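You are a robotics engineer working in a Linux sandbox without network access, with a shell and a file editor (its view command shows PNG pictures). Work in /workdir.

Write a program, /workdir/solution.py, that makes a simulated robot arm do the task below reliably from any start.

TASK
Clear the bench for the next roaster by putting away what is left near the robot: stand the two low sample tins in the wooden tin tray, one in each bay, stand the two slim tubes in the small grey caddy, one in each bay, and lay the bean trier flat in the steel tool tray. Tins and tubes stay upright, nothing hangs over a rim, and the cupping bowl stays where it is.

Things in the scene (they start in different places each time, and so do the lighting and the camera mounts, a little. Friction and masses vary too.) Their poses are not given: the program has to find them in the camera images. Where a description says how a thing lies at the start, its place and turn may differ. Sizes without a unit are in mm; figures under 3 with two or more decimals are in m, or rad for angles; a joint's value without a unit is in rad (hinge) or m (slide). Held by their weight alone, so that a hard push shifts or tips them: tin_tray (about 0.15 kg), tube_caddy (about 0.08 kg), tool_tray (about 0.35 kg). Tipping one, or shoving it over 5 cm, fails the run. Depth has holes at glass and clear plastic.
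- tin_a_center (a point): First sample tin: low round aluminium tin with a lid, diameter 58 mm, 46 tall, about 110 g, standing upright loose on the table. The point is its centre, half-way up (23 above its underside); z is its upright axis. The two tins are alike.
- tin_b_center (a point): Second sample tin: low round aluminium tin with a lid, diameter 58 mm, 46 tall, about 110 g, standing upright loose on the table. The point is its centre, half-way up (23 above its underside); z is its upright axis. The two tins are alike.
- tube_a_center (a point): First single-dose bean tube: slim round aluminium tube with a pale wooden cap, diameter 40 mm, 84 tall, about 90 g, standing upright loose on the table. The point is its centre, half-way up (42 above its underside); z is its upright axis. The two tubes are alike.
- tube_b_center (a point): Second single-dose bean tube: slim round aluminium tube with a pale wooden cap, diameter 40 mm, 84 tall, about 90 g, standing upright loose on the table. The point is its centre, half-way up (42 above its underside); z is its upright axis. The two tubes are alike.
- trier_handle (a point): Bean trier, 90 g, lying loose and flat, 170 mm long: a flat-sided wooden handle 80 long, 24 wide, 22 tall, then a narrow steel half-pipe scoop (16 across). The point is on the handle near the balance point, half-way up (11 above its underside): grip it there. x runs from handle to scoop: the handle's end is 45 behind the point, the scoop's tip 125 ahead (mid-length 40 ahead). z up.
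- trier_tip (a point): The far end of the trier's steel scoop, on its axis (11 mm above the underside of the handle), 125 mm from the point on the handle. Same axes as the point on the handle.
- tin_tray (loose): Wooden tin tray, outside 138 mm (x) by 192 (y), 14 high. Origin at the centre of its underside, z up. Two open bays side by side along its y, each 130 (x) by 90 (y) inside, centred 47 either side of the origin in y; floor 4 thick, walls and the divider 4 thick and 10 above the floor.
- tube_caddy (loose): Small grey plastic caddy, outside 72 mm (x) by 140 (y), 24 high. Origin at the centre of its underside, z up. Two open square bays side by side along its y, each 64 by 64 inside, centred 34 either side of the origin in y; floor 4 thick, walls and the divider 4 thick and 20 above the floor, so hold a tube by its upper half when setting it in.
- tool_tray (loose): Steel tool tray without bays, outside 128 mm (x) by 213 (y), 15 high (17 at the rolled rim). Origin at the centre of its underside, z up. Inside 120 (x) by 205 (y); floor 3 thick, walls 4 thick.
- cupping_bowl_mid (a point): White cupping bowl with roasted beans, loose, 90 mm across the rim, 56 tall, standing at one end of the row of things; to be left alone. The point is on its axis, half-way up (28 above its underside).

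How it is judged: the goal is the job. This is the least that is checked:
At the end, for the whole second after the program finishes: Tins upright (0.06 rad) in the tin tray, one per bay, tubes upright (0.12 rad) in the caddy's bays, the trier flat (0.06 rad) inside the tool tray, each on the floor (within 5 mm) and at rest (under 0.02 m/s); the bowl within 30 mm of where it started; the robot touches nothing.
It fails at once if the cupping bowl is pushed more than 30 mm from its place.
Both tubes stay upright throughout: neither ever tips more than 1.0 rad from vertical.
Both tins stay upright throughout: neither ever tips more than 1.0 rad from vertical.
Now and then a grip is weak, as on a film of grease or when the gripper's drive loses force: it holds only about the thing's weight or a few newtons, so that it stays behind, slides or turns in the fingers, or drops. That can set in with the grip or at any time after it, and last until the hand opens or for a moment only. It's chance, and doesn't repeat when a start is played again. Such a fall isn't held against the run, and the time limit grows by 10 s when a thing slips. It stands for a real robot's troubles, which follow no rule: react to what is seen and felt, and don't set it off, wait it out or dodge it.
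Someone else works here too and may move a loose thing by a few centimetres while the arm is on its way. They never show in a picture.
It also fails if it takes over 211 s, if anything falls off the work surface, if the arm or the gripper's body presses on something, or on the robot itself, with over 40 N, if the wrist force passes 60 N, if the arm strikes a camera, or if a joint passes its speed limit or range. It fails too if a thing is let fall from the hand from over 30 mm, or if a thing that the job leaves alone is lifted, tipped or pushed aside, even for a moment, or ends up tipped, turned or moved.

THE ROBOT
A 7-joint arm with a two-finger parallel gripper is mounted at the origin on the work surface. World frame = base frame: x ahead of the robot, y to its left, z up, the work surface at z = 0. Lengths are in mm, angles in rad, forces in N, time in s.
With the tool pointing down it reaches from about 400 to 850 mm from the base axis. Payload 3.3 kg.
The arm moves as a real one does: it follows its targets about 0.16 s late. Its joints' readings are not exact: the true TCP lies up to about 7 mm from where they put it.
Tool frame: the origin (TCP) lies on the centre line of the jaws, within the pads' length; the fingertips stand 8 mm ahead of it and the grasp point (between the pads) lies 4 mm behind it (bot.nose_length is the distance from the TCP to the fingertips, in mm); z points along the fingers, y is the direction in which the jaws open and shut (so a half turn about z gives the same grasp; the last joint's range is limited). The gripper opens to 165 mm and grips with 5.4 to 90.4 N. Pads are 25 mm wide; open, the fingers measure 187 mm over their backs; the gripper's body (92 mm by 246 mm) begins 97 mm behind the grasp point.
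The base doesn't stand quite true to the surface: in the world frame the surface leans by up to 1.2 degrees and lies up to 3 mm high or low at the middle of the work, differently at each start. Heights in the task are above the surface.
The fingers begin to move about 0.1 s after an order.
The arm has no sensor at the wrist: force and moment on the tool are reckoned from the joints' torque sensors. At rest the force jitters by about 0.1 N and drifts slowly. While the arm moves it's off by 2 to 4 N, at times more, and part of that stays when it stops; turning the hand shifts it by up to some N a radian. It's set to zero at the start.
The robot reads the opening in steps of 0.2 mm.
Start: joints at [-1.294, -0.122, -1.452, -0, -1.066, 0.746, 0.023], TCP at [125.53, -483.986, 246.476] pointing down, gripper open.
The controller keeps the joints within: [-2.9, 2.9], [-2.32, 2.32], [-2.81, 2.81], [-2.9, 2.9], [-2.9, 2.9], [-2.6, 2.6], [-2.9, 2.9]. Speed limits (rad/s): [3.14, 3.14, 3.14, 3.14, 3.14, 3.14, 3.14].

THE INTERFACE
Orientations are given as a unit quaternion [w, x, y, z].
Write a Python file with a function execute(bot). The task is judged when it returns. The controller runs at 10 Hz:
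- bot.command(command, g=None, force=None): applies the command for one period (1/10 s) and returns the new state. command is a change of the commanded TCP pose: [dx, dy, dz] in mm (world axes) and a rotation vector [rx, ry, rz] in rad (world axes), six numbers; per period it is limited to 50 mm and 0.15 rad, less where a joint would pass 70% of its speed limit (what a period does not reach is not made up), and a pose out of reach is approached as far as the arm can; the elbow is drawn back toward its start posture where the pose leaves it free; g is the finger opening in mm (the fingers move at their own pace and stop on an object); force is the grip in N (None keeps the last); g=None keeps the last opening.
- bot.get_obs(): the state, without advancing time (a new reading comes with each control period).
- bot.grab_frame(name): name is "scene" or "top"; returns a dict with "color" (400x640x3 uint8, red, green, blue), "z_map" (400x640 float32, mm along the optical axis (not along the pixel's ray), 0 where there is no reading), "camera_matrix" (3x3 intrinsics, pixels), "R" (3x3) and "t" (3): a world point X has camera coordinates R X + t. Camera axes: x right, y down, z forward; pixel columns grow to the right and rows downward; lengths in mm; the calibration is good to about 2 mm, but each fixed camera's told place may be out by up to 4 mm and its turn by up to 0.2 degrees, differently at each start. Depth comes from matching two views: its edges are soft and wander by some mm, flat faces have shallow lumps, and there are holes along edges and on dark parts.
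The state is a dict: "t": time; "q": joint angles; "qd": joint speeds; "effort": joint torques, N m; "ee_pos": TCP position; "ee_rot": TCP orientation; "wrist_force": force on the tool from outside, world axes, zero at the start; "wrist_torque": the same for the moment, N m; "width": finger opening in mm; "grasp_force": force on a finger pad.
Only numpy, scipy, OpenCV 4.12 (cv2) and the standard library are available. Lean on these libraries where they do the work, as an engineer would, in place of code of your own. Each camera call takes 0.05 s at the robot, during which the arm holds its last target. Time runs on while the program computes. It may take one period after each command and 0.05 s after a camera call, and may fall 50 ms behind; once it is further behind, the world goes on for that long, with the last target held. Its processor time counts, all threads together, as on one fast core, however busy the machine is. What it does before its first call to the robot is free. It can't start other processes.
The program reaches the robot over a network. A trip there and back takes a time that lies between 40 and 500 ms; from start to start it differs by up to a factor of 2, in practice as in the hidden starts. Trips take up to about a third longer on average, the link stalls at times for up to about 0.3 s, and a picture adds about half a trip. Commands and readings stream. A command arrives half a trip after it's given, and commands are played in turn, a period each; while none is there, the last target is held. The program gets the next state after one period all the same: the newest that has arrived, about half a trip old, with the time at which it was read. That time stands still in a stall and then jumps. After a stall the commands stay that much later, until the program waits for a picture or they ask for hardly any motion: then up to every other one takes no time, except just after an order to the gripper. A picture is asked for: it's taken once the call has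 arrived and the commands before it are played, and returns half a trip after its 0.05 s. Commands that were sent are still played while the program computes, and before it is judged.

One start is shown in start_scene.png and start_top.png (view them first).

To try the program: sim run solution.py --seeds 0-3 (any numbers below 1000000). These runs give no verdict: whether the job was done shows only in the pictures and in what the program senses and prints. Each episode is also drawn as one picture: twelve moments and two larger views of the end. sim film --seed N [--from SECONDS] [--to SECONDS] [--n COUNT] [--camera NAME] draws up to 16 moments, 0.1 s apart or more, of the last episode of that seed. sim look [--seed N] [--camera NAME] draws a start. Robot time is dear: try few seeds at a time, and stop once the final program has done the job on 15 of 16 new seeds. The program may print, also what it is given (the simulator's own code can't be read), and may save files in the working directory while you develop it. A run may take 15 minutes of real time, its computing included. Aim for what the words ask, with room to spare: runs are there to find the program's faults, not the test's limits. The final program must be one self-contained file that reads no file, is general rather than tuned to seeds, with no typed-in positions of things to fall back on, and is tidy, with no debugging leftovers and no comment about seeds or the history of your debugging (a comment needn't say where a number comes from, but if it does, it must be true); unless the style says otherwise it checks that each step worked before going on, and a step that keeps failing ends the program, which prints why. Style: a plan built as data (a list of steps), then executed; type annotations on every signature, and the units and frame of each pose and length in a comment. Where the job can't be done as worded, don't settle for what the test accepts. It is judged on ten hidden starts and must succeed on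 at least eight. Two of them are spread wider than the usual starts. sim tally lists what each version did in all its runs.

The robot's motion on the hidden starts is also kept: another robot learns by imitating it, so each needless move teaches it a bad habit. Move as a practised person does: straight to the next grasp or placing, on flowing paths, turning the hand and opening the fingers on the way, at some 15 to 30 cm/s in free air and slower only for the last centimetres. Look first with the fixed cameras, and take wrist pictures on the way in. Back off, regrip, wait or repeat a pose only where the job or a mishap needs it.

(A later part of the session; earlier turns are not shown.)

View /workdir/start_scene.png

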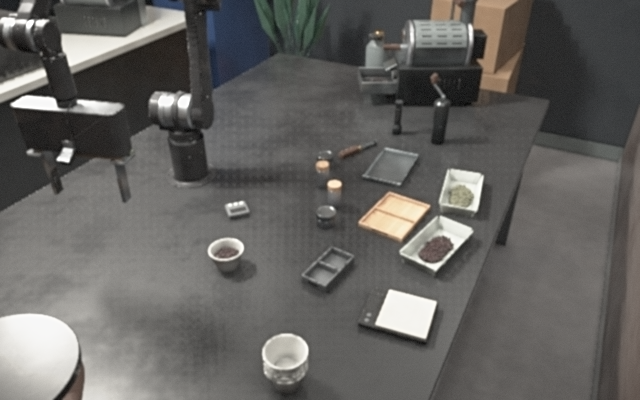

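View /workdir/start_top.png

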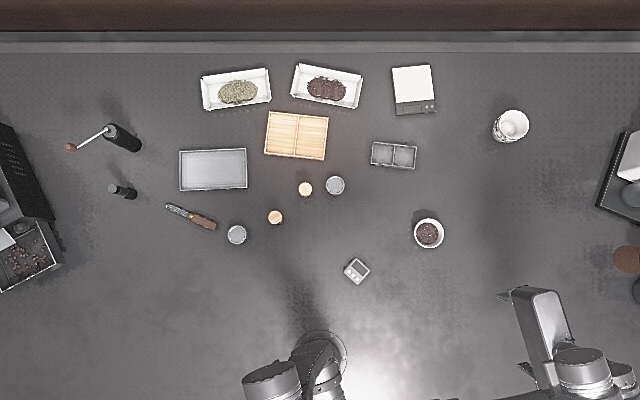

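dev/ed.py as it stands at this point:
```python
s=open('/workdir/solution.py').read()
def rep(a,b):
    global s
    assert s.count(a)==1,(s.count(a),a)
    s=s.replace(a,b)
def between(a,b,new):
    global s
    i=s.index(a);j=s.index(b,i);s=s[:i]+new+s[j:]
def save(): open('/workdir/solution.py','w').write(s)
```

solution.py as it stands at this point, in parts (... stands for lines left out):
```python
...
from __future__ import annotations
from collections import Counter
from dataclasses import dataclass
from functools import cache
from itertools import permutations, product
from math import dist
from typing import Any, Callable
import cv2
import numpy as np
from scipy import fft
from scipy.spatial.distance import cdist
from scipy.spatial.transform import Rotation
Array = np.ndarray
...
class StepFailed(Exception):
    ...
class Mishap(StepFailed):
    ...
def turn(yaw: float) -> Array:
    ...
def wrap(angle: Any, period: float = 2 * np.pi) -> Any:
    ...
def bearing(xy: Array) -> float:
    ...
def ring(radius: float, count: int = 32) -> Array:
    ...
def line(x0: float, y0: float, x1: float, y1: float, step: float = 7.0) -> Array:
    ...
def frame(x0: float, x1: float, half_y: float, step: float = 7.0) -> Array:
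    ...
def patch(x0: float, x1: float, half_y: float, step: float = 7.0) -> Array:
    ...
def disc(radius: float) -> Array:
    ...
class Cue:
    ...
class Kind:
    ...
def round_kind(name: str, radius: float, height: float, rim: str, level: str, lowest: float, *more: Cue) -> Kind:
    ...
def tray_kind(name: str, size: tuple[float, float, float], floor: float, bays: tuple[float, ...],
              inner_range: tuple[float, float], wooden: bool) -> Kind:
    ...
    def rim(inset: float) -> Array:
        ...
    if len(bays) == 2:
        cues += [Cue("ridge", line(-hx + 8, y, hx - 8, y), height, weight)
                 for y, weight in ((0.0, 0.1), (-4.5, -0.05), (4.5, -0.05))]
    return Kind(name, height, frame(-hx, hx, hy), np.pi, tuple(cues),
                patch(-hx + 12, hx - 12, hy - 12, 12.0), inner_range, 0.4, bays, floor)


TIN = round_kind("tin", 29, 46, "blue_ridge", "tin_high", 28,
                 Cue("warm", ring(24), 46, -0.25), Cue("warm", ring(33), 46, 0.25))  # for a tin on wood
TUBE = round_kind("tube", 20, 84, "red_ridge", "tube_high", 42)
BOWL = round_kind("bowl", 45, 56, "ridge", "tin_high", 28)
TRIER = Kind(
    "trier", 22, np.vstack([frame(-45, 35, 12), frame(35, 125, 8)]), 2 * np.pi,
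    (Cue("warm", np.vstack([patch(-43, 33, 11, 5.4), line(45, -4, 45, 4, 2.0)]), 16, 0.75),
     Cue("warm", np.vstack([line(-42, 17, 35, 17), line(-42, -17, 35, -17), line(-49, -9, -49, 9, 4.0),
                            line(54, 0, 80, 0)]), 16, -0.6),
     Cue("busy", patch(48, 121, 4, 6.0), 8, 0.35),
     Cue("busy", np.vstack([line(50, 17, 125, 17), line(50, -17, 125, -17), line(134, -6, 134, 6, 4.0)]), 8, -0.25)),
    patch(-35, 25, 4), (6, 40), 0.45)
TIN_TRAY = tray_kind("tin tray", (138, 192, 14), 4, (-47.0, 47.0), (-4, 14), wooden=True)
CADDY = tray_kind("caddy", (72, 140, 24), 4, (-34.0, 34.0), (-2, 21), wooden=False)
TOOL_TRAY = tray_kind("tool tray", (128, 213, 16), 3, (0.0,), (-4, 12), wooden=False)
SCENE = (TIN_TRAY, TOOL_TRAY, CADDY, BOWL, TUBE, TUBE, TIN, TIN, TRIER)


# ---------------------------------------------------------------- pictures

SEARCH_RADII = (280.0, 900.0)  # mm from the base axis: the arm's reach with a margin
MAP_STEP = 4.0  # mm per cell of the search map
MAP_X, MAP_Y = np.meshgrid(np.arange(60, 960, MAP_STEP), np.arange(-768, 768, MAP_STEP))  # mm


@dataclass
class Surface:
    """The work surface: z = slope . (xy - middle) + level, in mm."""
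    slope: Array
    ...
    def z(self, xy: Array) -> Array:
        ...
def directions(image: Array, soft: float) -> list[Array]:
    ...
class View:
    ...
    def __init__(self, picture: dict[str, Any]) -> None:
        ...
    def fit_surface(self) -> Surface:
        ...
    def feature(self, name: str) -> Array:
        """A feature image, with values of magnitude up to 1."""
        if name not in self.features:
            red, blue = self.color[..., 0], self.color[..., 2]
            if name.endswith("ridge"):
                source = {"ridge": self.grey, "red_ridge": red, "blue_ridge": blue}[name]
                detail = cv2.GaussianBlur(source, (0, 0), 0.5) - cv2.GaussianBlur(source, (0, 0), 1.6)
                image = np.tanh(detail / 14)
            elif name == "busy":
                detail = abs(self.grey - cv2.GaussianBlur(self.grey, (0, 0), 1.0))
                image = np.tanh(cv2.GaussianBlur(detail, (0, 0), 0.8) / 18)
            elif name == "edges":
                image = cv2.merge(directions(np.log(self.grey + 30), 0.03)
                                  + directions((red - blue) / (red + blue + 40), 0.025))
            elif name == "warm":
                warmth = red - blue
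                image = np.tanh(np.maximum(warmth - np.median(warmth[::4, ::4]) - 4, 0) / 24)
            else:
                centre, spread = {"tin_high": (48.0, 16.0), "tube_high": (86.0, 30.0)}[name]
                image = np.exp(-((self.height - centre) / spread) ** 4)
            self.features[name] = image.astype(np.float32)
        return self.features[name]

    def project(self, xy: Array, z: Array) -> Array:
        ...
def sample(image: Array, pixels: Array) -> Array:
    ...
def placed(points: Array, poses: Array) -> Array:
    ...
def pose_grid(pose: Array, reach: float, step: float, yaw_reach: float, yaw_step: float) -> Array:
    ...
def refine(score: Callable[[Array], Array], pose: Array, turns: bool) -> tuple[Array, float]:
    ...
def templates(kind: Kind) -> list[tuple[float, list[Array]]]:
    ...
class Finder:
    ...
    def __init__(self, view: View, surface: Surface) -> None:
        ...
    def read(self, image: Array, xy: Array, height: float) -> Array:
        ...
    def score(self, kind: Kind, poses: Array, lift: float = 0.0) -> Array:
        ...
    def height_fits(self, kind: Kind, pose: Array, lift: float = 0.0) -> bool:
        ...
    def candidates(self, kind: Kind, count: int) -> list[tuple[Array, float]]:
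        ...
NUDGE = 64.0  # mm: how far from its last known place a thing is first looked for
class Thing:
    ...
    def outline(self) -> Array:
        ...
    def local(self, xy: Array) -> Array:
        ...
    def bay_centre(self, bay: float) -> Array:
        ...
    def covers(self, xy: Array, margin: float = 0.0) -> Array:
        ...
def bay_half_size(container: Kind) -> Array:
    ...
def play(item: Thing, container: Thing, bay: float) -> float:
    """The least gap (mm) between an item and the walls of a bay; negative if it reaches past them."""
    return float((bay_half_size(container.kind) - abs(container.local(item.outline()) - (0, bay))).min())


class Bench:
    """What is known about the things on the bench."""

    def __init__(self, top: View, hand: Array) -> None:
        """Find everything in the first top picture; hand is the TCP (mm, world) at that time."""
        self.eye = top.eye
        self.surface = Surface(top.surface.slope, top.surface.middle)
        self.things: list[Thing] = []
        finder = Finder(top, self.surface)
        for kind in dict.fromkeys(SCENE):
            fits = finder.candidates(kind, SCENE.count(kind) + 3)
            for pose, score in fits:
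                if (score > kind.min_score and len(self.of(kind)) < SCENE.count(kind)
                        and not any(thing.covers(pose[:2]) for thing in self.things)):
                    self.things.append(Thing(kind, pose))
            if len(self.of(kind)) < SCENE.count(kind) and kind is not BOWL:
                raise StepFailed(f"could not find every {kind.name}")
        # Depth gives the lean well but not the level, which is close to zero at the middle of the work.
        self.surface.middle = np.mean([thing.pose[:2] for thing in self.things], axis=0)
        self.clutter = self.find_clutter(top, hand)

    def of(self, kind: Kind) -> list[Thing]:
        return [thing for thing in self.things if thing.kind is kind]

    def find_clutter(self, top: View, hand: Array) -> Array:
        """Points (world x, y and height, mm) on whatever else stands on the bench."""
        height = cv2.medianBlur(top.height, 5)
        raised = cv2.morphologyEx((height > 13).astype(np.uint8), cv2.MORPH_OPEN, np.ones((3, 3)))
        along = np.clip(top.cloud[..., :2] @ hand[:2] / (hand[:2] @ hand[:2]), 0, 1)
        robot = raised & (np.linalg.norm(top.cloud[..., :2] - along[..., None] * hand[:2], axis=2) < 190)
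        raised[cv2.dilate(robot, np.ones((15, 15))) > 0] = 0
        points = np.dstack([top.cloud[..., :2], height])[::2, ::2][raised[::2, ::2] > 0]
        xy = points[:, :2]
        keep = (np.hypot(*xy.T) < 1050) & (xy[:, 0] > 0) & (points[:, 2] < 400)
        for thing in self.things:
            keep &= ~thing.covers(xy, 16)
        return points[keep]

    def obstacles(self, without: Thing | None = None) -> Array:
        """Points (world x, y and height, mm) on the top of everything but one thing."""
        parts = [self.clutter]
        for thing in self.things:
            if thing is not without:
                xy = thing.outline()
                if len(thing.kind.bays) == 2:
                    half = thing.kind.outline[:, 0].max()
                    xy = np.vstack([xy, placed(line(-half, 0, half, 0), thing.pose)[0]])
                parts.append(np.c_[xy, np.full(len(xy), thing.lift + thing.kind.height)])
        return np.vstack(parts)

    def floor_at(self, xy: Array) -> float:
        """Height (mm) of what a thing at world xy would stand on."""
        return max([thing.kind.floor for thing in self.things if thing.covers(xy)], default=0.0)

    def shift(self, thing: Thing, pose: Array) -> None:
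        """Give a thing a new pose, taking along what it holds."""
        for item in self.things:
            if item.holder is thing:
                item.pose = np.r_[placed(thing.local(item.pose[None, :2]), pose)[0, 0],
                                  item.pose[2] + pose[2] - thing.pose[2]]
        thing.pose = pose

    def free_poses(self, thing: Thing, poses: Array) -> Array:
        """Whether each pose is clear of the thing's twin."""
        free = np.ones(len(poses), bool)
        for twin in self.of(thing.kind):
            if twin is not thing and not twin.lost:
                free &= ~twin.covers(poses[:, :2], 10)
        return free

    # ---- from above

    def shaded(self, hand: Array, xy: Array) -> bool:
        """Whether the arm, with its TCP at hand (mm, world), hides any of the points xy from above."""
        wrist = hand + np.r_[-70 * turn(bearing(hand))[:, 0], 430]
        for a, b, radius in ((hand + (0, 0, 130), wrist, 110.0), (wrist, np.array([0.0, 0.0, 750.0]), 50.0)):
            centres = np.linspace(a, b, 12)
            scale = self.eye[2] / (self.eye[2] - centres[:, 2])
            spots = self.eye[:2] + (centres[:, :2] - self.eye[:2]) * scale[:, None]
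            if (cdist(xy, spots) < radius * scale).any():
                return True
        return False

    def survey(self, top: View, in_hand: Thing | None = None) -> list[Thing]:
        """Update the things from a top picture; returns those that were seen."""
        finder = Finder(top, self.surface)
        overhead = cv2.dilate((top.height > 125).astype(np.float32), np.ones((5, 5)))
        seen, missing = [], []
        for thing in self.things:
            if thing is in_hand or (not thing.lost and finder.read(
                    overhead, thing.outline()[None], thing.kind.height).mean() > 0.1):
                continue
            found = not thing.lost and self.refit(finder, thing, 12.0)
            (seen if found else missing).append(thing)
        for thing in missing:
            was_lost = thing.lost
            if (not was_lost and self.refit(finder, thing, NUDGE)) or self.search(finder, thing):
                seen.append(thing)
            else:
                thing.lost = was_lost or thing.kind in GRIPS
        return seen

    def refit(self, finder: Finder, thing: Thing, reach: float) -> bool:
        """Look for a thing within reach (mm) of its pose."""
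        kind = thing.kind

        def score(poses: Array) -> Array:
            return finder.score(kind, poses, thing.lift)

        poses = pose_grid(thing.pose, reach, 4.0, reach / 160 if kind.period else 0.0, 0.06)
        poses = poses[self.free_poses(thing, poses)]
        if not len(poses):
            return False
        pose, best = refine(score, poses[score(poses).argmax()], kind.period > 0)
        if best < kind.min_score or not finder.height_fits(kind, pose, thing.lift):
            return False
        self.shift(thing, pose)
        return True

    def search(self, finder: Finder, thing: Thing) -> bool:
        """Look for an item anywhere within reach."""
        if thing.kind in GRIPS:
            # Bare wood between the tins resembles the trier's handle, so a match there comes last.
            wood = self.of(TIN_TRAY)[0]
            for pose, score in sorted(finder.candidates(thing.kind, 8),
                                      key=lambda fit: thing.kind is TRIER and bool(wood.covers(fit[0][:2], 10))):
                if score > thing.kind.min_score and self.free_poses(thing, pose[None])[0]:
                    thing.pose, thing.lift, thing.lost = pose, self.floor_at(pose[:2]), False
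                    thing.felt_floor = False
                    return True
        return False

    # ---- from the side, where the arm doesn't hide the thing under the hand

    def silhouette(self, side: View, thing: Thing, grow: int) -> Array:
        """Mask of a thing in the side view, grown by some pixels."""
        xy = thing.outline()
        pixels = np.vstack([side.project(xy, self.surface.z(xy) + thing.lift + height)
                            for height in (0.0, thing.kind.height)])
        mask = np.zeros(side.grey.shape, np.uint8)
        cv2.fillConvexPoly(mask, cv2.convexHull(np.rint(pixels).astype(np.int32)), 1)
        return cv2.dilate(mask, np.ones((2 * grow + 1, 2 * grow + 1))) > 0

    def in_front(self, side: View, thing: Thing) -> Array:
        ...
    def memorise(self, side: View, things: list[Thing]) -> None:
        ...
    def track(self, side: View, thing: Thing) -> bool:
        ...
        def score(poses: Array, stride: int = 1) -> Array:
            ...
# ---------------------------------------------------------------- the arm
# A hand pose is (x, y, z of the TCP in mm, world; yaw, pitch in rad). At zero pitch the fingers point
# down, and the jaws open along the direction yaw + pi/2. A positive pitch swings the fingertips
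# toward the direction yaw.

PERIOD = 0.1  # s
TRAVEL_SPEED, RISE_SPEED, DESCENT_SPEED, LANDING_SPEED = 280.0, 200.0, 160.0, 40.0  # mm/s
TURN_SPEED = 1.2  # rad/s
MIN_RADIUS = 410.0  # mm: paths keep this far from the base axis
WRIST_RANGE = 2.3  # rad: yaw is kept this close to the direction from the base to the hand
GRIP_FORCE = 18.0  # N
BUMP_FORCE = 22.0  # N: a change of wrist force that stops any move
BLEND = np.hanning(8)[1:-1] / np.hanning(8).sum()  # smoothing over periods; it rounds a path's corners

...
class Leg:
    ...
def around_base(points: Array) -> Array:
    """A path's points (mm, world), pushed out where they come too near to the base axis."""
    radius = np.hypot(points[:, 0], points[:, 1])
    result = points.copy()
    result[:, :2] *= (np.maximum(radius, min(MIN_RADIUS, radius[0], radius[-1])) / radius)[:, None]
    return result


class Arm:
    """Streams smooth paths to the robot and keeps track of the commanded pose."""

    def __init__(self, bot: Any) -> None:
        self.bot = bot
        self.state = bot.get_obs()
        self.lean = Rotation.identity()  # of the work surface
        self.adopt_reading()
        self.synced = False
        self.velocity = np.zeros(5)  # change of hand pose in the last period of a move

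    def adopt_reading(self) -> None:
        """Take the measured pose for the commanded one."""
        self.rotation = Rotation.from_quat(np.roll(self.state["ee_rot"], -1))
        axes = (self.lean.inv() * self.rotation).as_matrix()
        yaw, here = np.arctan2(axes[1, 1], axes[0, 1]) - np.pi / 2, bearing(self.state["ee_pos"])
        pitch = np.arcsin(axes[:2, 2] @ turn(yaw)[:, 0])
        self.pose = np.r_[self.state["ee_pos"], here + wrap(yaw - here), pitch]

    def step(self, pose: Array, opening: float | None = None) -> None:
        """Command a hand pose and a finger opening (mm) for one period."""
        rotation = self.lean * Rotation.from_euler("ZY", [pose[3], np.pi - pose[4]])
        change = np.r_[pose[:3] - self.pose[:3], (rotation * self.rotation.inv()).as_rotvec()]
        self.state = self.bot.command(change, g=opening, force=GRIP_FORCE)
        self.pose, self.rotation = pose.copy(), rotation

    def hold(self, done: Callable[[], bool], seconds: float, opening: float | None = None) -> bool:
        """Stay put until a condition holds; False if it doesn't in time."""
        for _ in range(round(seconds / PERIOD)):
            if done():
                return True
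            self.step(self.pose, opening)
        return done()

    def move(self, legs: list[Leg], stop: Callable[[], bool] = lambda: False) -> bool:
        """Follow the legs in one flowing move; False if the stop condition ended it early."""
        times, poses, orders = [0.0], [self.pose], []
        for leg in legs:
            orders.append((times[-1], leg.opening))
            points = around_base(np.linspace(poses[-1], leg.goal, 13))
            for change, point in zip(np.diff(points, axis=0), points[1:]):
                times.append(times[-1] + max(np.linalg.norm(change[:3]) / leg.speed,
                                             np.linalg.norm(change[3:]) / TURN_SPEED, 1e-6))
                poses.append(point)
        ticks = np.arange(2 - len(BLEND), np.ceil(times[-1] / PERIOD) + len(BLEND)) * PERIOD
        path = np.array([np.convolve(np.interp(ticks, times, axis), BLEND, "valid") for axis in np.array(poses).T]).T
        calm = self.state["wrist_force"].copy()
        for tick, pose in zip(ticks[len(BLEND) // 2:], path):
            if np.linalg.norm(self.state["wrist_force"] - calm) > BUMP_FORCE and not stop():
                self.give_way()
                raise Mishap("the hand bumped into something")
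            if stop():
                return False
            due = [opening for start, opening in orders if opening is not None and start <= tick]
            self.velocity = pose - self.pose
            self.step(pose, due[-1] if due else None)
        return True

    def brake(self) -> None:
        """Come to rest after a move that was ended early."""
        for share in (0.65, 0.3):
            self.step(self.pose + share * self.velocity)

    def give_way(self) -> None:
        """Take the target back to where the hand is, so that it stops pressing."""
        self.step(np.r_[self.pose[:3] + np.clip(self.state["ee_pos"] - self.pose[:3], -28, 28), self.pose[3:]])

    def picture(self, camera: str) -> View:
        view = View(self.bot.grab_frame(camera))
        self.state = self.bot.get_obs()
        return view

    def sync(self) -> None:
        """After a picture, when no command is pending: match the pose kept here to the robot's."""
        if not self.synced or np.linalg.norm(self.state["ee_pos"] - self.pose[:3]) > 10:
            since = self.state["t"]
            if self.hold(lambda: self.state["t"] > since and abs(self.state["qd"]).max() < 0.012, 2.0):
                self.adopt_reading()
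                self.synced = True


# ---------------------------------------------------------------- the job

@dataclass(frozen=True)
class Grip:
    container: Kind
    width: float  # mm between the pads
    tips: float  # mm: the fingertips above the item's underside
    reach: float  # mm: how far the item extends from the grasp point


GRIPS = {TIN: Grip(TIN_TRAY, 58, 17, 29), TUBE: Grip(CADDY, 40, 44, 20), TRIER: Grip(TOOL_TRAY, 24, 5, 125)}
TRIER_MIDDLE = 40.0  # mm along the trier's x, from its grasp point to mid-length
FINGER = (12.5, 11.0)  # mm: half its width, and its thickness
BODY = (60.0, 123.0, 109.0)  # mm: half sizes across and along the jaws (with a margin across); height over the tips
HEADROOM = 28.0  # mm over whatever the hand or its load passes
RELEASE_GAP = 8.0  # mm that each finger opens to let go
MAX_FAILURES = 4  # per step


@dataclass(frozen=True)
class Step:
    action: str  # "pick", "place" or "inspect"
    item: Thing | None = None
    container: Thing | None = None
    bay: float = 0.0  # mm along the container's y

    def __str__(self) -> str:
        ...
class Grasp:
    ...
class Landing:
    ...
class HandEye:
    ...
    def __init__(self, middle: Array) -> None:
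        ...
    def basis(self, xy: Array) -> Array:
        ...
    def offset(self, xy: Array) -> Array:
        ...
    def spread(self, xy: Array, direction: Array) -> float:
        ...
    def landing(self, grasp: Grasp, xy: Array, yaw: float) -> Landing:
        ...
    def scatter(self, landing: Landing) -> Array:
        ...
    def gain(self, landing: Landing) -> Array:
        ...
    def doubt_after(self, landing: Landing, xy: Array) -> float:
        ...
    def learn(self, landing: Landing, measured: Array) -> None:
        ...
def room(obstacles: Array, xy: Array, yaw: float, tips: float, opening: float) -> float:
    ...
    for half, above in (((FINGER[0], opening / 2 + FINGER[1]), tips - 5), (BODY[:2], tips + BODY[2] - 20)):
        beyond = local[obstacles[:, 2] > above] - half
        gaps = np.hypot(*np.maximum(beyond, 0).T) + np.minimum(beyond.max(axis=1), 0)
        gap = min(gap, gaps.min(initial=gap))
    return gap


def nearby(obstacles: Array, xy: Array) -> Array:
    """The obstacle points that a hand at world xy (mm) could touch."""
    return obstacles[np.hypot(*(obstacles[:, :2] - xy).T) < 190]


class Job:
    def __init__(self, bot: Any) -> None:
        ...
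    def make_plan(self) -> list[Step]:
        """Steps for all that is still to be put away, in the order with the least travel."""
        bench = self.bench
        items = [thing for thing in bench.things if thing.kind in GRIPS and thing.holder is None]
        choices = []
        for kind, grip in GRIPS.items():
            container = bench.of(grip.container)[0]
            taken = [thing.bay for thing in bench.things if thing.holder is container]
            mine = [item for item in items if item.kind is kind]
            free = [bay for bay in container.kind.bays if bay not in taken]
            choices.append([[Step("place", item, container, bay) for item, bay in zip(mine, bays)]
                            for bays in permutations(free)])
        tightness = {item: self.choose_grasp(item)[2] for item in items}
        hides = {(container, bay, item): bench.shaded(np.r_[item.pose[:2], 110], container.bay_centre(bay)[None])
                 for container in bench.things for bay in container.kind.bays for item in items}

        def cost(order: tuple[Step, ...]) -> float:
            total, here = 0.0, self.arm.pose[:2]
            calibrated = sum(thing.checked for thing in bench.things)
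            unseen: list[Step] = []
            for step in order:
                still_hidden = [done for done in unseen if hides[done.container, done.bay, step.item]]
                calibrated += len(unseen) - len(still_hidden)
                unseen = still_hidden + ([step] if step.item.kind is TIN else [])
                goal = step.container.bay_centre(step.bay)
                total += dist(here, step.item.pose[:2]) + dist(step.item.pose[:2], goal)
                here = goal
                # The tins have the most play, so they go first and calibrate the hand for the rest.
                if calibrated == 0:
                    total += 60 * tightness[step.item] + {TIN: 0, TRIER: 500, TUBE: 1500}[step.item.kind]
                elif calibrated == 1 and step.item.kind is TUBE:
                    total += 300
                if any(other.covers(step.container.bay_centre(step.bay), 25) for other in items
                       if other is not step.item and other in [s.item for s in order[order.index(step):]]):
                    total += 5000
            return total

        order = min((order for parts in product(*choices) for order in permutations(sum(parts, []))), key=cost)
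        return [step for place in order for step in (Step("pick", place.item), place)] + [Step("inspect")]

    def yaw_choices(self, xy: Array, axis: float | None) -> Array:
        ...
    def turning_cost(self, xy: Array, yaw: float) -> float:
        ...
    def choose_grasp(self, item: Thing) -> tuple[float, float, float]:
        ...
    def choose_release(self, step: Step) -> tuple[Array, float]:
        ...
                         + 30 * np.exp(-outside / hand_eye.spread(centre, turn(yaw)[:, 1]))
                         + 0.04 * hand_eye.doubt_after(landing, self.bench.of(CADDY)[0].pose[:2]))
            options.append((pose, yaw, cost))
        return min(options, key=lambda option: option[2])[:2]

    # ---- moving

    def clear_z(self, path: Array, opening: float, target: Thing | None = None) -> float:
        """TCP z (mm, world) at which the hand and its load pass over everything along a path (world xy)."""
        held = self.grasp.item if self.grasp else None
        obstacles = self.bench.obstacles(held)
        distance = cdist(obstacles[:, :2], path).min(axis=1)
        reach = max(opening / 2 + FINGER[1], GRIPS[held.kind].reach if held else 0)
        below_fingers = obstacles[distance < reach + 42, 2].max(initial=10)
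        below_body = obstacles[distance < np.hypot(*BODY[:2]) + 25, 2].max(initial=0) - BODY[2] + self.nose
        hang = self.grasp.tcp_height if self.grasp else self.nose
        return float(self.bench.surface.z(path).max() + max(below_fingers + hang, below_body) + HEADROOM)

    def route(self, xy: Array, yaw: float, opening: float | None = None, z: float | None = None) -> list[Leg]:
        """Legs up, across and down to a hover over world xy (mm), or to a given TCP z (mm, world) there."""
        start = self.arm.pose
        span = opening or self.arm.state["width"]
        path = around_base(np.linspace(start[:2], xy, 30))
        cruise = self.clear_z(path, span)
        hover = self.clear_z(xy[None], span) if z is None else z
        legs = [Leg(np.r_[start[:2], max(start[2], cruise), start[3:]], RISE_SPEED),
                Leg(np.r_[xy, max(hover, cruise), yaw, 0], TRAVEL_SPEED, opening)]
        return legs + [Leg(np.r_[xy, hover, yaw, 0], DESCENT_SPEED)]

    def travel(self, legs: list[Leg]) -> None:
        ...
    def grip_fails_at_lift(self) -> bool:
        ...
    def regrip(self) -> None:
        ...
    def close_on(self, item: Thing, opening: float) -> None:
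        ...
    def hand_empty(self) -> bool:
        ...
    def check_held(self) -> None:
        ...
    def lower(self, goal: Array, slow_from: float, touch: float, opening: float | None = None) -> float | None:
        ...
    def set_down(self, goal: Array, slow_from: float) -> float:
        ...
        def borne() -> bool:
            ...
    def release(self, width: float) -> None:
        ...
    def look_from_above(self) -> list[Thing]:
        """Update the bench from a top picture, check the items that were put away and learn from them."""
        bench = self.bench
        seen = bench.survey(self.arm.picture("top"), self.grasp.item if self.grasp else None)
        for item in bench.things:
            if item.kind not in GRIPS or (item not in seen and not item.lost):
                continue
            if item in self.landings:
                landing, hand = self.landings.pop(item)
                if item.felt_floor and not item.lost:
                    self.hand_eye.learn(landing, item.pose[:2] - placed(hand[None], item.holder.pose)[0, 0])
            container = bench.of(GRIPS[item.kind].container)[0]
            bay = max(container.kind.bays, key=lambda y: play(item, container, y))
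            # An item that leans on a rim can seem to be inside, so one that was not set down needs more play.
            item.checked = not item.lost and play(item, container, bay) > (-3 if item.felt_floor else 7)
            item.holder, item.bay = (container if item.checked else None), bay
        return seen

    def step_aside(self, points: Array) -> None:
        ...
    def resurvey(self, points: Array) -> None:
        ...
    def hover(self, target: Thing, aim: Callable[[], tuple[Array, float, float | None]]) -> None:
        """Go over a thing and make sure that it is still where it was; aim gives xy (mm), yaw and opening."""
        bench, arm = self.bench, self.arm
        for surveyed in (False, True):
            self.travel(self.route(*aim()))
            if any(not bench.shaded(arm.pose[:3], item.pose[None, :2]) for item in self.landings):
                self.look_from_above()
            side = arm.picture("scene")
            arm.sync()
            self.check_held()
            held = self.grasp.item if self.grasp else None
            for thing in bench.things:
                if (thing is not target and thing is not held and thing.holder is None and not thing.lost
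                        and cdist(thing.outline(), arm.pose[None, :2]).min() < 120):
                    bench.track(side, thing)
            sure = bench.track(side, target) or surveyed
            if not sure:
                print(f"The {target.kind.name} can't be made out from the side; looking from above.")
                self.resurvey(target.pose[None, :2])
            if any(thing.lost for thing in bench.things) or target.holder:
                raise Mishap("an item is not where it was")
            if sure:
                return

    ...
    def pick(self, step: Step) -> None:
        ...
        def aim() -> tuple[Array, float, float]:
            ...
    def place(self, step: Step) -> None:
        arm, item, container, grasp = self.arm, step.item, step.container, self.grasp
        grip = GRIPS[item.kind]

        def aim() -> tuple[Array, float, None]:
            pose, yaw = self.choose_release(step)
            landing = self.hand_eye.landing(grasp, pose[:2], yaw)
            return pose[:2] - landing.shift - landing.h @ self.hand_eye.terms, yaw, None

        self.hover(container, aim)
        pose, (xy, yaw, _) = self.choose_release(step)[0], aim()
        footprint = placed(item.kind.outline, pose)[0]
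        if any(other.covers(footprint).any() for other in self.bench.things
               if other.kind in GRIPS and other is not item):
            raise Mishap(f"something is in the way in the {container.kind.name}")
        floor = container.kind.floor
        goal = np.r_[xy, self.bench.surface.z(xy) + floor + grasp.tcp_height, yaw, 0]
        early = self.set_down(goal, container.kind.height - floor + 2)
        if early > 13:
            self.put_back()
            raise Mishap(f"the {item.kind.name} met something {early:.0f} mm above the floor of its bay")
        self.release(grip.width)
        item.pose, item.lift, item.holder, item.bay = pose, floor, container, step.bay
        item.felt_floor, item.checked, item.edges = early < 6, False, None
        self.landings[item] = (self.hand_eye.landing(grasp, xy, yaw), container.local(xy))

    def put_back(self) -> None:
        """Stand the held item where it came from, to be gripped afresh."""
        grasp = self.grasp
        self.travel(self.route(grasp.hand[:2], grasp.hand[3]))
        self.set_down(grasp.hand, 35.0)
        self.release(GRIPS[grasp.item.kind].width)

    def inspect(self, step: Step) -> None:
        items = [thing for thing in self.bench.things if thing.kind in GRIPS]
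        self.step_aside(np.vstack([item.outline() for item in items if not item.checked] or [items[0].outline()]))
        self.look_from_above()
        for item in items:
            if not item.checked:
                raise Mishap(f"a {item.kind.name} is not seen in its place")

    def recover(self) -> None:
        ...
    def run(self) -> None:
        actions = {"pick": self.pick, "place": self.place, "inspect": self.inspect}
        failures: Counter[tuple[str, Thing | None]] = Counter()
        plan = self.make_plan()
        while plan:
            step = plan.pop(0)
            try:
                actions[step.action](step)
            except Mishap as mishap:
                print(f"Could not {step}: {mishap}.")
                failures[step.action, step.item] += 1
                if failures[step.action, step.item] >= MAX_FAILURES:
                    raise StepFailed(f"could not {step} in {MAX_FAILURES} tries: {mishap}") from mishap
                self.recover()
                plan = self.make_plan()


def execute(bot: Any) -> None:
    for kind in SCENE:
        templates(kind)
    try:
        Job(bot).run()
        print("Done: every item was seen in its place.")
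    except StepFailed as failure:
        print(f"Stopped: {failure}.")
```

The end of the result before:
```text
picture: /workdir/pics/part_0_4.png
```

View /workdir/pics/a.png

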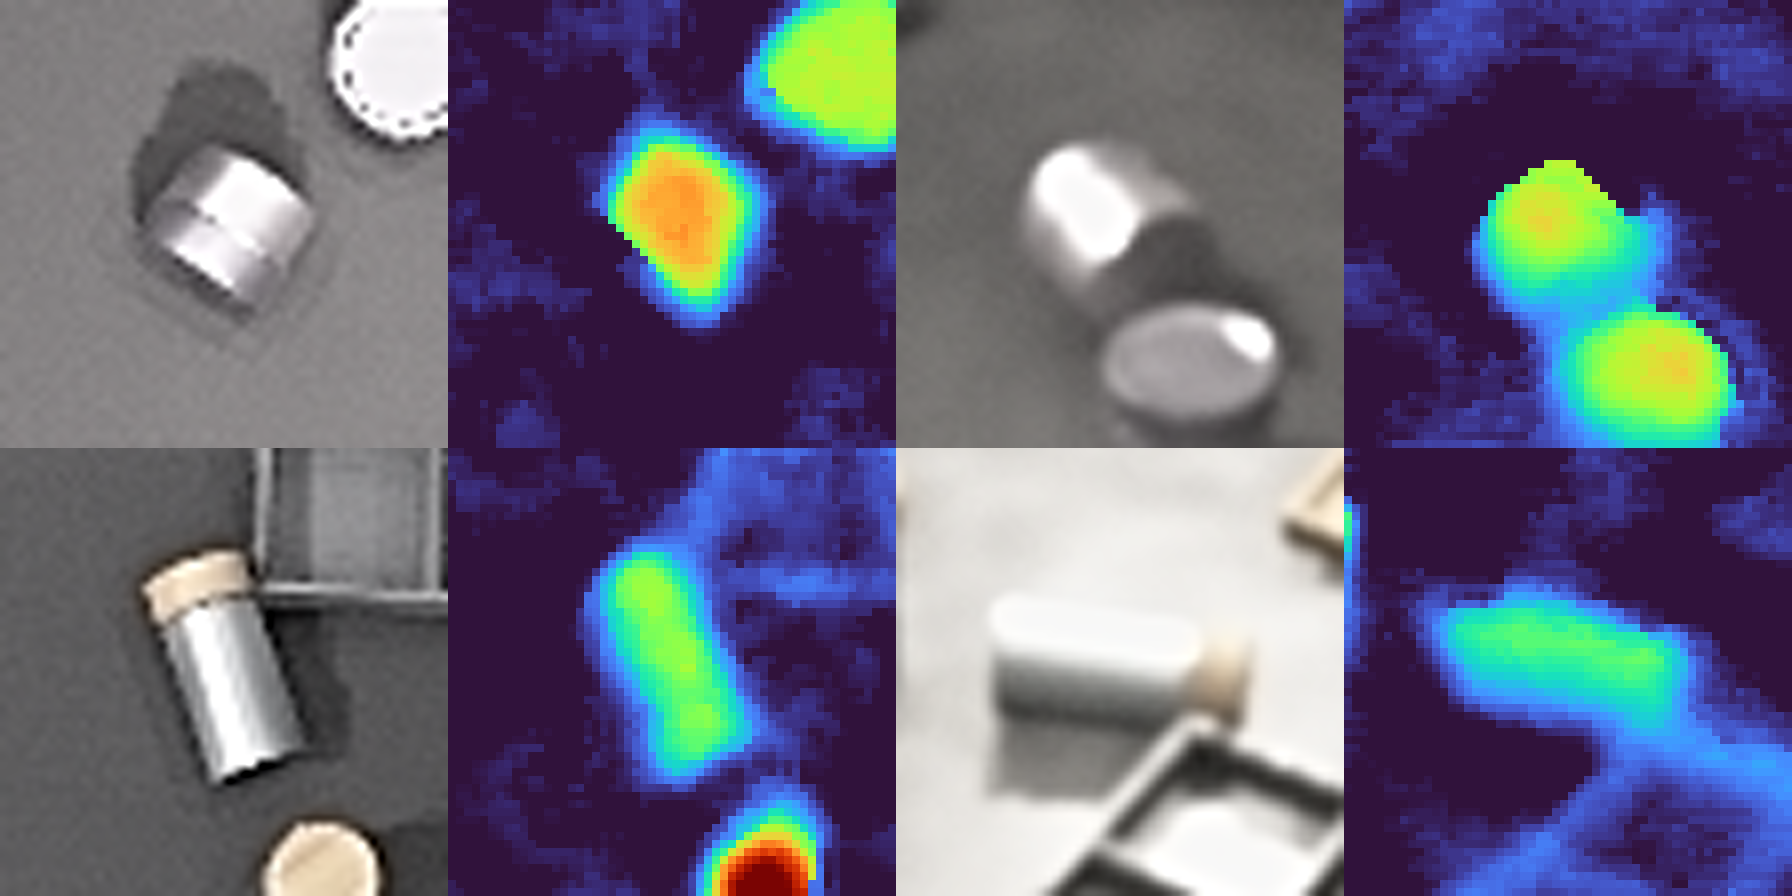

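```bash
cd /workdir/dev; python3 - <<'E'
from ed import *
rep('''TIN = round_kind(''','''def fallen_kind(upright: Kind, level: str, *top_end: Cue) -> Kind:
    """A round thing lying on its side: origin at its centre, x toward its top."""
    half, radius = upright.height / 2, upright.outline.max()

    def ends(x: float) -> Array:
        return np.vstack([line(side, -radius / 2, side, radius / 2, 3.0) for side in (-x, x)])

    cues = (Cue("ridge", ends(half - 2), 1.95 * radius, 0.25), Cue("ridge", ends(half + 3), 1.95 * radius, -0.25),
            Cue(level, patch(6 - half, half - 6, 0.6 * radius), 1.9 * radius, 0.4),
            Cue(level, frame(-half - 12, half + 12, radius + 8), 1.9 * radius, -0.3), *top_end)
    return Kind(f"fallen {upright.name}", 2 * radius, frame(-half, half, radius), 2 * np.pi, cues,
                patch(-half / 2, half / 2, radius / 3), (1.3 * radius, 2 * radius + 14), 0.55)


TIN = round_kind(''')
rep('''SCENE = (TIN_TRAY, TOOL_TRAY, CADDY, BOWL, TUBE, TUBE, TIN, TIN, TRIER)
''','''SCENE = (TIN_TRAY, TOOL_TRAY, CADDY, BOWL, TUBE, TUBE, TIN, TIN, TRIER)
# The top end shows by the dark seam under a tin's lid and by a tube's wooden cap.
FALLEN = {TIN: fallen_kind(TIN, "tin_high", Cue("ridge", line(6, -16, 6, 16, 3.0), 56, -0.2),
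                           Cue("ridge", line(-6, -16, -6, 16, 3.0), 56, 0.1)),
          TUBE: fallen_kind(TUBE, "fallen_high", Cue("warm", patch(29, 39, 14, 4.0), 36, 0.3),
                            Cue("warm", patch(-38, 18, 8), 38, -0.2))}
UPRIGHT = {fallen: upright for upright, fallen in FALLEN.items()}
''')
rep('''{"tin_high": (48.0, 16.0), "tube_high": (86.0, 30.0)}[name]''','''{"tin_high": (48.0, 16.0), "tube_high": (86.0, 30.0), "fallen_high": (38.0, 16.0)}[name]''')
between("    def search(self","    # ---- from the side",'''    def search(self, finder: Finder, thing: Thing) -> bool:
        """Look for an item anywhere within reach, standing or fallen over."""
        if thing.kind not in GRIPS:
            return False
        others = [other for other in self.things if other is not thing and not other.lost and not other.kind.bays]
        fits = []
        for kind in filter(None, (thing.kind, FALLEN.get(thing.kind))):
            for pose, score in finder.candidates(kind, 8):
                if (score > kind.min_score and not any(other.covers(pose[:2], 8) for other in others)
                        and cdist(self.clutter[:, :2], pose[None, :2]).min(initial=99) > 10):
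                    # Bare wood between the tins resembles the trier's handle, so a match there counts for less.
                    doubtful = kind is TRIER and self.of(TIN_TRAY)[0].covers(pose[:2], 10)
                    fits.append((score - 0.3 * doubtful, kind, pose))
        if fits:
            _, thing.kind, thing.pose = max(fits, key=lambda fit: fit[0])
            thing.lift, thing.lost = self.floor_at(thing.pose[:2]), False
            thing.holder, thing.felt_floor, thing.checked, thing.edges = None, False, False, None
        return bool(fits)

''')
rep('''            was_lost = thing.lost
            if (not was_lost and self.refit(finder, thing, NUDGE)) or self.search(finder, thing):
                seen.append(thing)
            else:
                thing.lost = was_lost or thing.kind in GRIPS
''','''            if self.search(finder, thing) if thing.kind in GRIPS else self.refit(finder, thing, NUDGE):
                seen.append(thing)
            else:
                thing.lost = thing.kind in GRIPS
''')
rep('''        if thing.kind not in GRIPS:
            return False
''','')
rep('''            thing.holder, thing.felt_floor, thing.checked, thing.edges = None, False, False, None
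''','''            thing.holder, thing.felt_floor, thing.checked = None, False, False
''')
rep('''            _, thing.kind, thing.pose = max(fits, key=lambda fit: fit[0])
''','''            # The nearest good match wins, so that twins that have both been missed don't swap.
            _, thing.kind, thing.pose = max(fits, key=lambda fit: fit[0] - dist(fit[2][:2], thing.pose[:2]) / 2000)
''')
rep("np.linalg.norm(change[3:]) / TURN_SPEED","np.hypot(change[3], 2 * change[4]) / TURN_SPEED")
rep("TURN_SPEED = 1.2  # rad/s","TURN_SPEED = 1.2  # rad/s of yaw; the hand pitches at half of it")
rep('''def nearby(''','''def pointing(yaw: float, pitch: float) -> Array:
    """Unit vector (world) along the fingers of a hand at a yaw and pitch (rad)."""
    return np.r_[np.sin(pitch) * turn(yaw)[:, 0], -np.cos(pitch)]


def pitched_room(obstacles: Array, tips: Array, yaw: float, pitch: float, opening: float) -> float:
    """Least gap (mm) between the obstacles and a pitched hand with its tips at (world x, y, height), in mm."""
    points = np.vstack([obstacles, obstacles * (1, 1, 0.5)]) - tips
    across, along = abs(points @ pointing(yaw, pitch + np.pi / 2)), abs(points[:, :2] @ turn(yaw)[:, 1])
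    behind = -points @ pointing(yaw, pitch)
    return min(np.max([across - half[0], along - half[1], start - behind], axis=0).min(initial=60.0)
               for half, start in (((FINGER[0], opening / 2 + FINGER[1]), 0.0), (BODY[:2], BODY[2] - 10)))


def nearby(''')
rep('''    action: str  # "pick", "place" or "inspect"''','''    action: str  # "pick", "place", "stand up" or "inspect"''')
rep('''        bench = self.bench
        items = [thing for thing in bench.things if thing.kind in GRIPS and thing.holder is None]
''','''        bench = self.bench
        fallen = [Step("stand up", thing) for thing in bench.things if thing.kind in UPRIGHT]
        if fallen:
            return fallen[:1]
        items = [thing for thing in bench.things if thing.kind in GRIPS and thing.holder is None]
''')
rep('''        """Steps for all that is still to be put away, in the order with the least travel."""''','''        """Steps for what is still to be put away, in the order with the least travel; a fallen item comes first."""''')
rep('''    def route(self, xy: Array, yaw: float, opening: float | None = None, z: float | None = None) -> list[Leg]:''','''    def route(self, xy: Array, yaw: float, opening: float | None = None, z: float | None = None,
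              pitch: float = 0.0) -> list[Leg]:''')
rep('''        cruise = self.clear_z(path, span)
        hover = self.clear_z(xy[None], span) if z is None else z
''','''        cruise = self.clear_z(path, span)
        hover = self.clear_z(xy[None], span) if z is None else z
        if max(abs(pitch), abs(start[4])) > 0.1:
            # A pitched hand's body is low and off to one side.
            cruise = max(cruise, self.clear_z(path, 300.0) + 30)
            hover = max(hover, cruise)
''')
rep("yaw, 0], TRAVEL_SPEED","yaw, pitch], TRAVEL_SPEED");rep("hover, yaw, 0], DESCENT","hover, yaw, pitch], DESCENT")
rep("def clear_z(self, path: Array, opening: float, target: Thing | None = None)","def clear_z(self, path: Array, opening: float)")
rep("self.route(grasp.hand[:2], grasp.hand[3]))","self.route(grasp.hand[:2], grasp.hand[3], pitch=grasp.hand[4]))")
rep('''    def put_back(self)''','''    def stand_up(self, step: Step) -> None:
        """Take a fallen item with the hand pitched toward its foot, turn it a quarter and stand it on the bench."""
        arm, bench, item = self.arm, self.bench, step.item
        upright = UPRIGHT[item.kind]
        width = GRIPS[upright].width
        opening = width + 22
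        obstacles = bench.obstacles(item)
        yaw = bearing(item.pose) + wrap(item.pose[2] - bearing(item.pose), np.pi)
        sign = np.sign(np.cos(yaw - item.pose[2]))  # +1 if the item's top lies toward the hand's yaw
        hold = np.r_[item.pose[:2] + 0.1 * upright.height * turn(item.pose[2])[:, 0], item.lift + width / 2 + 3]

        def hand_at(point: Array, yaw: float, pitch: float) -> Array:
            """The hand pose that has its grasp point at (world x, y, height), in mm."""
            base = np.r_[-self.hand_eye.offset(point[:2]), bench.surface.z(point[:2])]
            return np.r_[point + base + GRASP_POINT * pointing(yaw, pitch), yaw, pitch]

        def gap(point: Array, yaw: float, pitch: float) -> float:
            return pitched_room(obstacles, point + (GRASP_POINT + self.nose) * pointing(yaw, pitch), yaw, pitch, opening)

        pitch = -sign * max((0.7, 0.55, 0.4), key=lambda angle: min(gap(hold, yaw, -sign * angle), 12))
        if gap(hold, yaw, pitch) < -4:
            raise StepFailed(f"there is no room for the hand at the {item.kind.name}")
        standing = pitch + sign * np.pi / 2
        spots = [(np.r_[radius * turn(angle)[:, 0], 0.6 * upright.height], angle + side)
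                 for angle in np.arange(-1.1, 1.11, 0.1) for radius in (430, 490, 550) for side in (-1.5, 1.5)]
        spots.sort(key=lambda spot: dist(spot[0], hold) + 100 * abs(spot[1] - yaw))
        for spot, spot_yaw in spots:
            if (cdist(obstacles[:, :2], spot[None, :2]).min() > width / 2 + 35 and bench.floor_at(spot[:2]) == 0
                    and gap(spot, spot_yaw, standing) > 20):
                break
        else:
            raise StepFailed(f"there is no free place to stand the {item.kind.name} up")

        goal = hand_at(hold, yaw, pitch)
        self.travel(self.route(goal[:2], yaw, opening, pitch=pitch))
        item.kind, item.lost = upright, True
        if self.lower(goal, 40.0, 9.0) is not None:
            arm.step(arm.pose + (0, 0, 3, 0, 0))
        self.close_on(item, opening)
        self.grasp = Grasp(item, arm.pose.copy(), item.pose.copy(), upright.height)
        goal = hand_at(spot, spot_yaw, standing)
        self.travel(self.route(goal[:2], spot_yaw, pitch=standing))
        self.set_down(goal, 20.0)
        self.release(width)
        item.pose, item.lift = np.r_[spot[:2], 0], 0.0
        self.recover()

    def put_back(self)''')
rep("HEADROOM = ","GRASP_POINT = 4.0  # mm behind the TCP\nHEADROOM = ")
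rep('''        items = [thing for thing in self.bench.things if thing.kind in GRIPS]
        self.step_aside(np.vstack([item.outline() for item in items if not item.checked] or [items[0].outline()]))
''','''        items = self.bench.items()
        self.step_aside(np.vstack([item.outline() for item in items if not item.checked] or [items[0].outline()]))
''')
rep('''    def find_clutter(''','''    def items(self) -> list[Thing]:
        """The things that are to be put away."""
        return [thing for thing in self.things if thing.kind in GRIPS or thing.kind in UPRIGHT]

    def find_clutter(''')
rep('''for other in self.bench.things
               if other.kind in GRIPS and other is not item):''','''for other in self.bench.items() if other is not item):''')
rep('''            if any(thing.lost for thing in bench.things) or target.holder:''','''            if target.holder or any(item.lost or item.kind in UPRIGHT for item in bench.items()):''')
between('''        actions = {"pick"''',"def execute",'''        actions = {"pick": self.pick, "place": self.place, "stand up": self.stand_up, "inspect": self.inspect}
        failures: Counter[tuple[str, Thing | None]] = Counter()
        while not all(item.checked for item in self.bench.items()):
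            for step in self.make_plan():
                key, name = (step.action, step.item), str(step)
                failures[key] += step.action == "stand up"
                try:
                    actions[step.action](step)
                except Mishap as mishap:
                    print(f"Could not {name}: {mishap}.")
                    failures[key] += 1
                    if failures[key] >= MAX_FAILURES:
                        raise StepFailed(f"could not {name} in {MAX_FAILURES} tries: {mishap}") from mishap
                    self.recover()
                    break


''')
rep('''                failures[key] += step.action == "stand up"
''','')
rep('''        item.pose, item.lift = np.r_[spot[:2], 0], 0.0
        self.recover()
''','''        item.pose, item.lift = np.r_[spot[:2], 0], 0.0
        self.recover()
        if item.kind is not upright:
            raise Mishap("it fell over again")
''')
rep('''            if item in self.landings:
                landing, hand = self.landings.pop(item)
                if item.felt_floor and not item.lost:
                    self.hand_eye.learn(landing, item.pose[:2] - placed(hand[None], item.holder.pose)[0, 0])
''','''            landing, hand = self.landings.pop(item, (None, None))
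            if landing and item.felt_floor and not item.lost:
                self.hand_eye.learn(landing, item.pose[:2] - placed(hand[None], item.holder.pose)[0, 0])
            if item.kind in UPRIGHT:
                continue
''')
rep('''        for item in bench.things:
            if item.kind not in GRIPS or (item not in seen and not item.lost):''','''        for item in bench.items():
            if item not in seen and not item.lost:''')
rep("    for kind in SCENE:\n        templates","    for kind in (*SCENE, *UPRIGHT):\n        templates")
save()
E
cat > t6.py <<'E'
import sys;sys.path.insert(0,'/workdir')
import pickle
from solution import *
np.set_printoptions(suppress=True,precision=2)
for r in sys.argv[1:]:
    d=pickle.load(open(f'../runs/{r}.pkl','rb'));P=[p for p in d['pics'] if p[1]=='top']
    B=Bench(View(P[0][3]),P[0][2]['ee_pos'])
    c=B.clutter;m=(c[:,1]>480)&(c[:,1]<700)&(c[:,0]<560)&(c[:,0]>400);print('stick',c[m].mean(0),c[m,2].max())
    for p in P[-2:]:
        F=Finder(View(p[3]),B.surface)
        for k in (TIN,TUBE,*UPRIGHT): print(k.name,[(q,round(sc,2),round(float(F.score(k,q+[0,0,np.pi])[0]),2)) for q,sc in F.candidates(k,8) if sc>.4])
E
python3 t6.py 185038 185755 | sed 's/array//g'
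```

```text
stick [507.03 613.27  57.38] 122.13804
tin [(([ 567.5, -126.5,    0. ]), 0.91, 0.91), (([499.5, -62. ,   0. ]), 0.48, 0.48)]
tube [(([386.6, 234. ,   0. ]), 0.93, 0.93), (([ 686.5, -542.6,    0. ]), 0.42, 0.42)]
fallen tin [(([500.  , -64.  ,   2.54]), 0.87, 0.71), (([388.  , 349.5 ,   3.27]), 0.66, 0.41), (([ 565.4, -130. ,    1.4]), 0.6, 0.53)]
fallen tube [(([424.6 , 360.  ,   5.01]), 0.64, 0.6), (([397.5 , 356.  ,   4.62]), 0.6, 0.57), (([415.4 , 342.  ,   3.55]), 0.58, 0.56), (([ 555.1 , -127.4 ,    0.03]), 0.49, 0.49)]
tin [(([ 567.5, -126.5,    0. ]), 0.91, 0.91), (([502.9, -57.5,   0. ]), 0.47, 0.47)]
tube [(([423.5, 159.5,   0. ]), 0.94, 0.94), (([387.4, 234. ,   0. ]), 0.89, 0.89), (([650., 582.,   0.]), 0.4, 0.4)]
fallen tin [(([502.6 , -59.9 ,   2.53]), 0.85, 0.72), (([ 568.6, -122.6,    3.7]), 0.62, 0.59)]
fallen tube [(([424.9 , 360.  ,   5.04]), 0.63, 0.61), (([410.9 , 341.4 ,   0.15]), 0.63, 0.61), (([ 560.5 , -116.1 ,    2.31]), 0.51, 0.51), (([ 557.4 , -133.9 ,    3.58]), 0.49, 0.49), (([ 581.5 , -134.5 ,    2.45]), 0.46, 0.46)]
stick [500.09 603.64  55.33] 124.02856
tin [(([684. , -10.9,   0. ]), 0.82, 0.82), (([691.5,  85.5,   0. ]), 0.79, 0.79)]
tube [(([ 511.5, -194.9,    0. ]), 0.93, 0.93), (([ 705.5, -548.1,    0. ]), 0.4, 0.4)]
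fallen tin [(([676.5, -13.1,   0.3]), 0.59, 0.5), (([686.  ,  80.5 ,   0.74]), 0.58, 0.48)]
fallen tube [(([ 605.1, -168.2,    0.3]), 1.07, 0.76), (([700.9 , -11.2 ,  -0.05]), 0.84, 0.55), (([707.4 ,  86.4 ,  -0.01]), 0.84, 0.58), (([674.9 ,  -1.1 ,   2.21]), 0.75, 0.42), (([ 429.4 , -320.1 ,    6.04]), 0.63, 0.63)]
tin [(([684. , -11.1,   0. ]), 0.84, 0.84), (([692. ,  85.5,   0. ]), 0.81, 0.81), (([ 431.5, -347.5,    0. ]), 0.42, 0.42)]
tube [(([ 511.5, -195.1,    0. ]), 0.93, 0.93)]
fallen tin [(([ 408.6 , -342.  ,    4.08]), 0.65, 0.32), (([686.  ,  80.5 ,   0.73]), 0.6, 0.49), (([676. , -12.5,   0.4]), 0.59, 0.51), (([ 434.5, -348. ,    2. ]), 0.57, 0.33)]
fallen tube [(([ 605.1, -168.7,    0.3]), 1.08, 0.77), (([700.9 , -11.2 ,  -0.05]), 0.85, 0.55), (([707.4 ,  85.5 ,  -0.03]), 0.85, 0.59), (([677.1 ,   0.5 ,   2.21]), 0.7, 0.38), (([ 427.5 , -344.9 ,    0.19]), 0.57, 0.57)]
```

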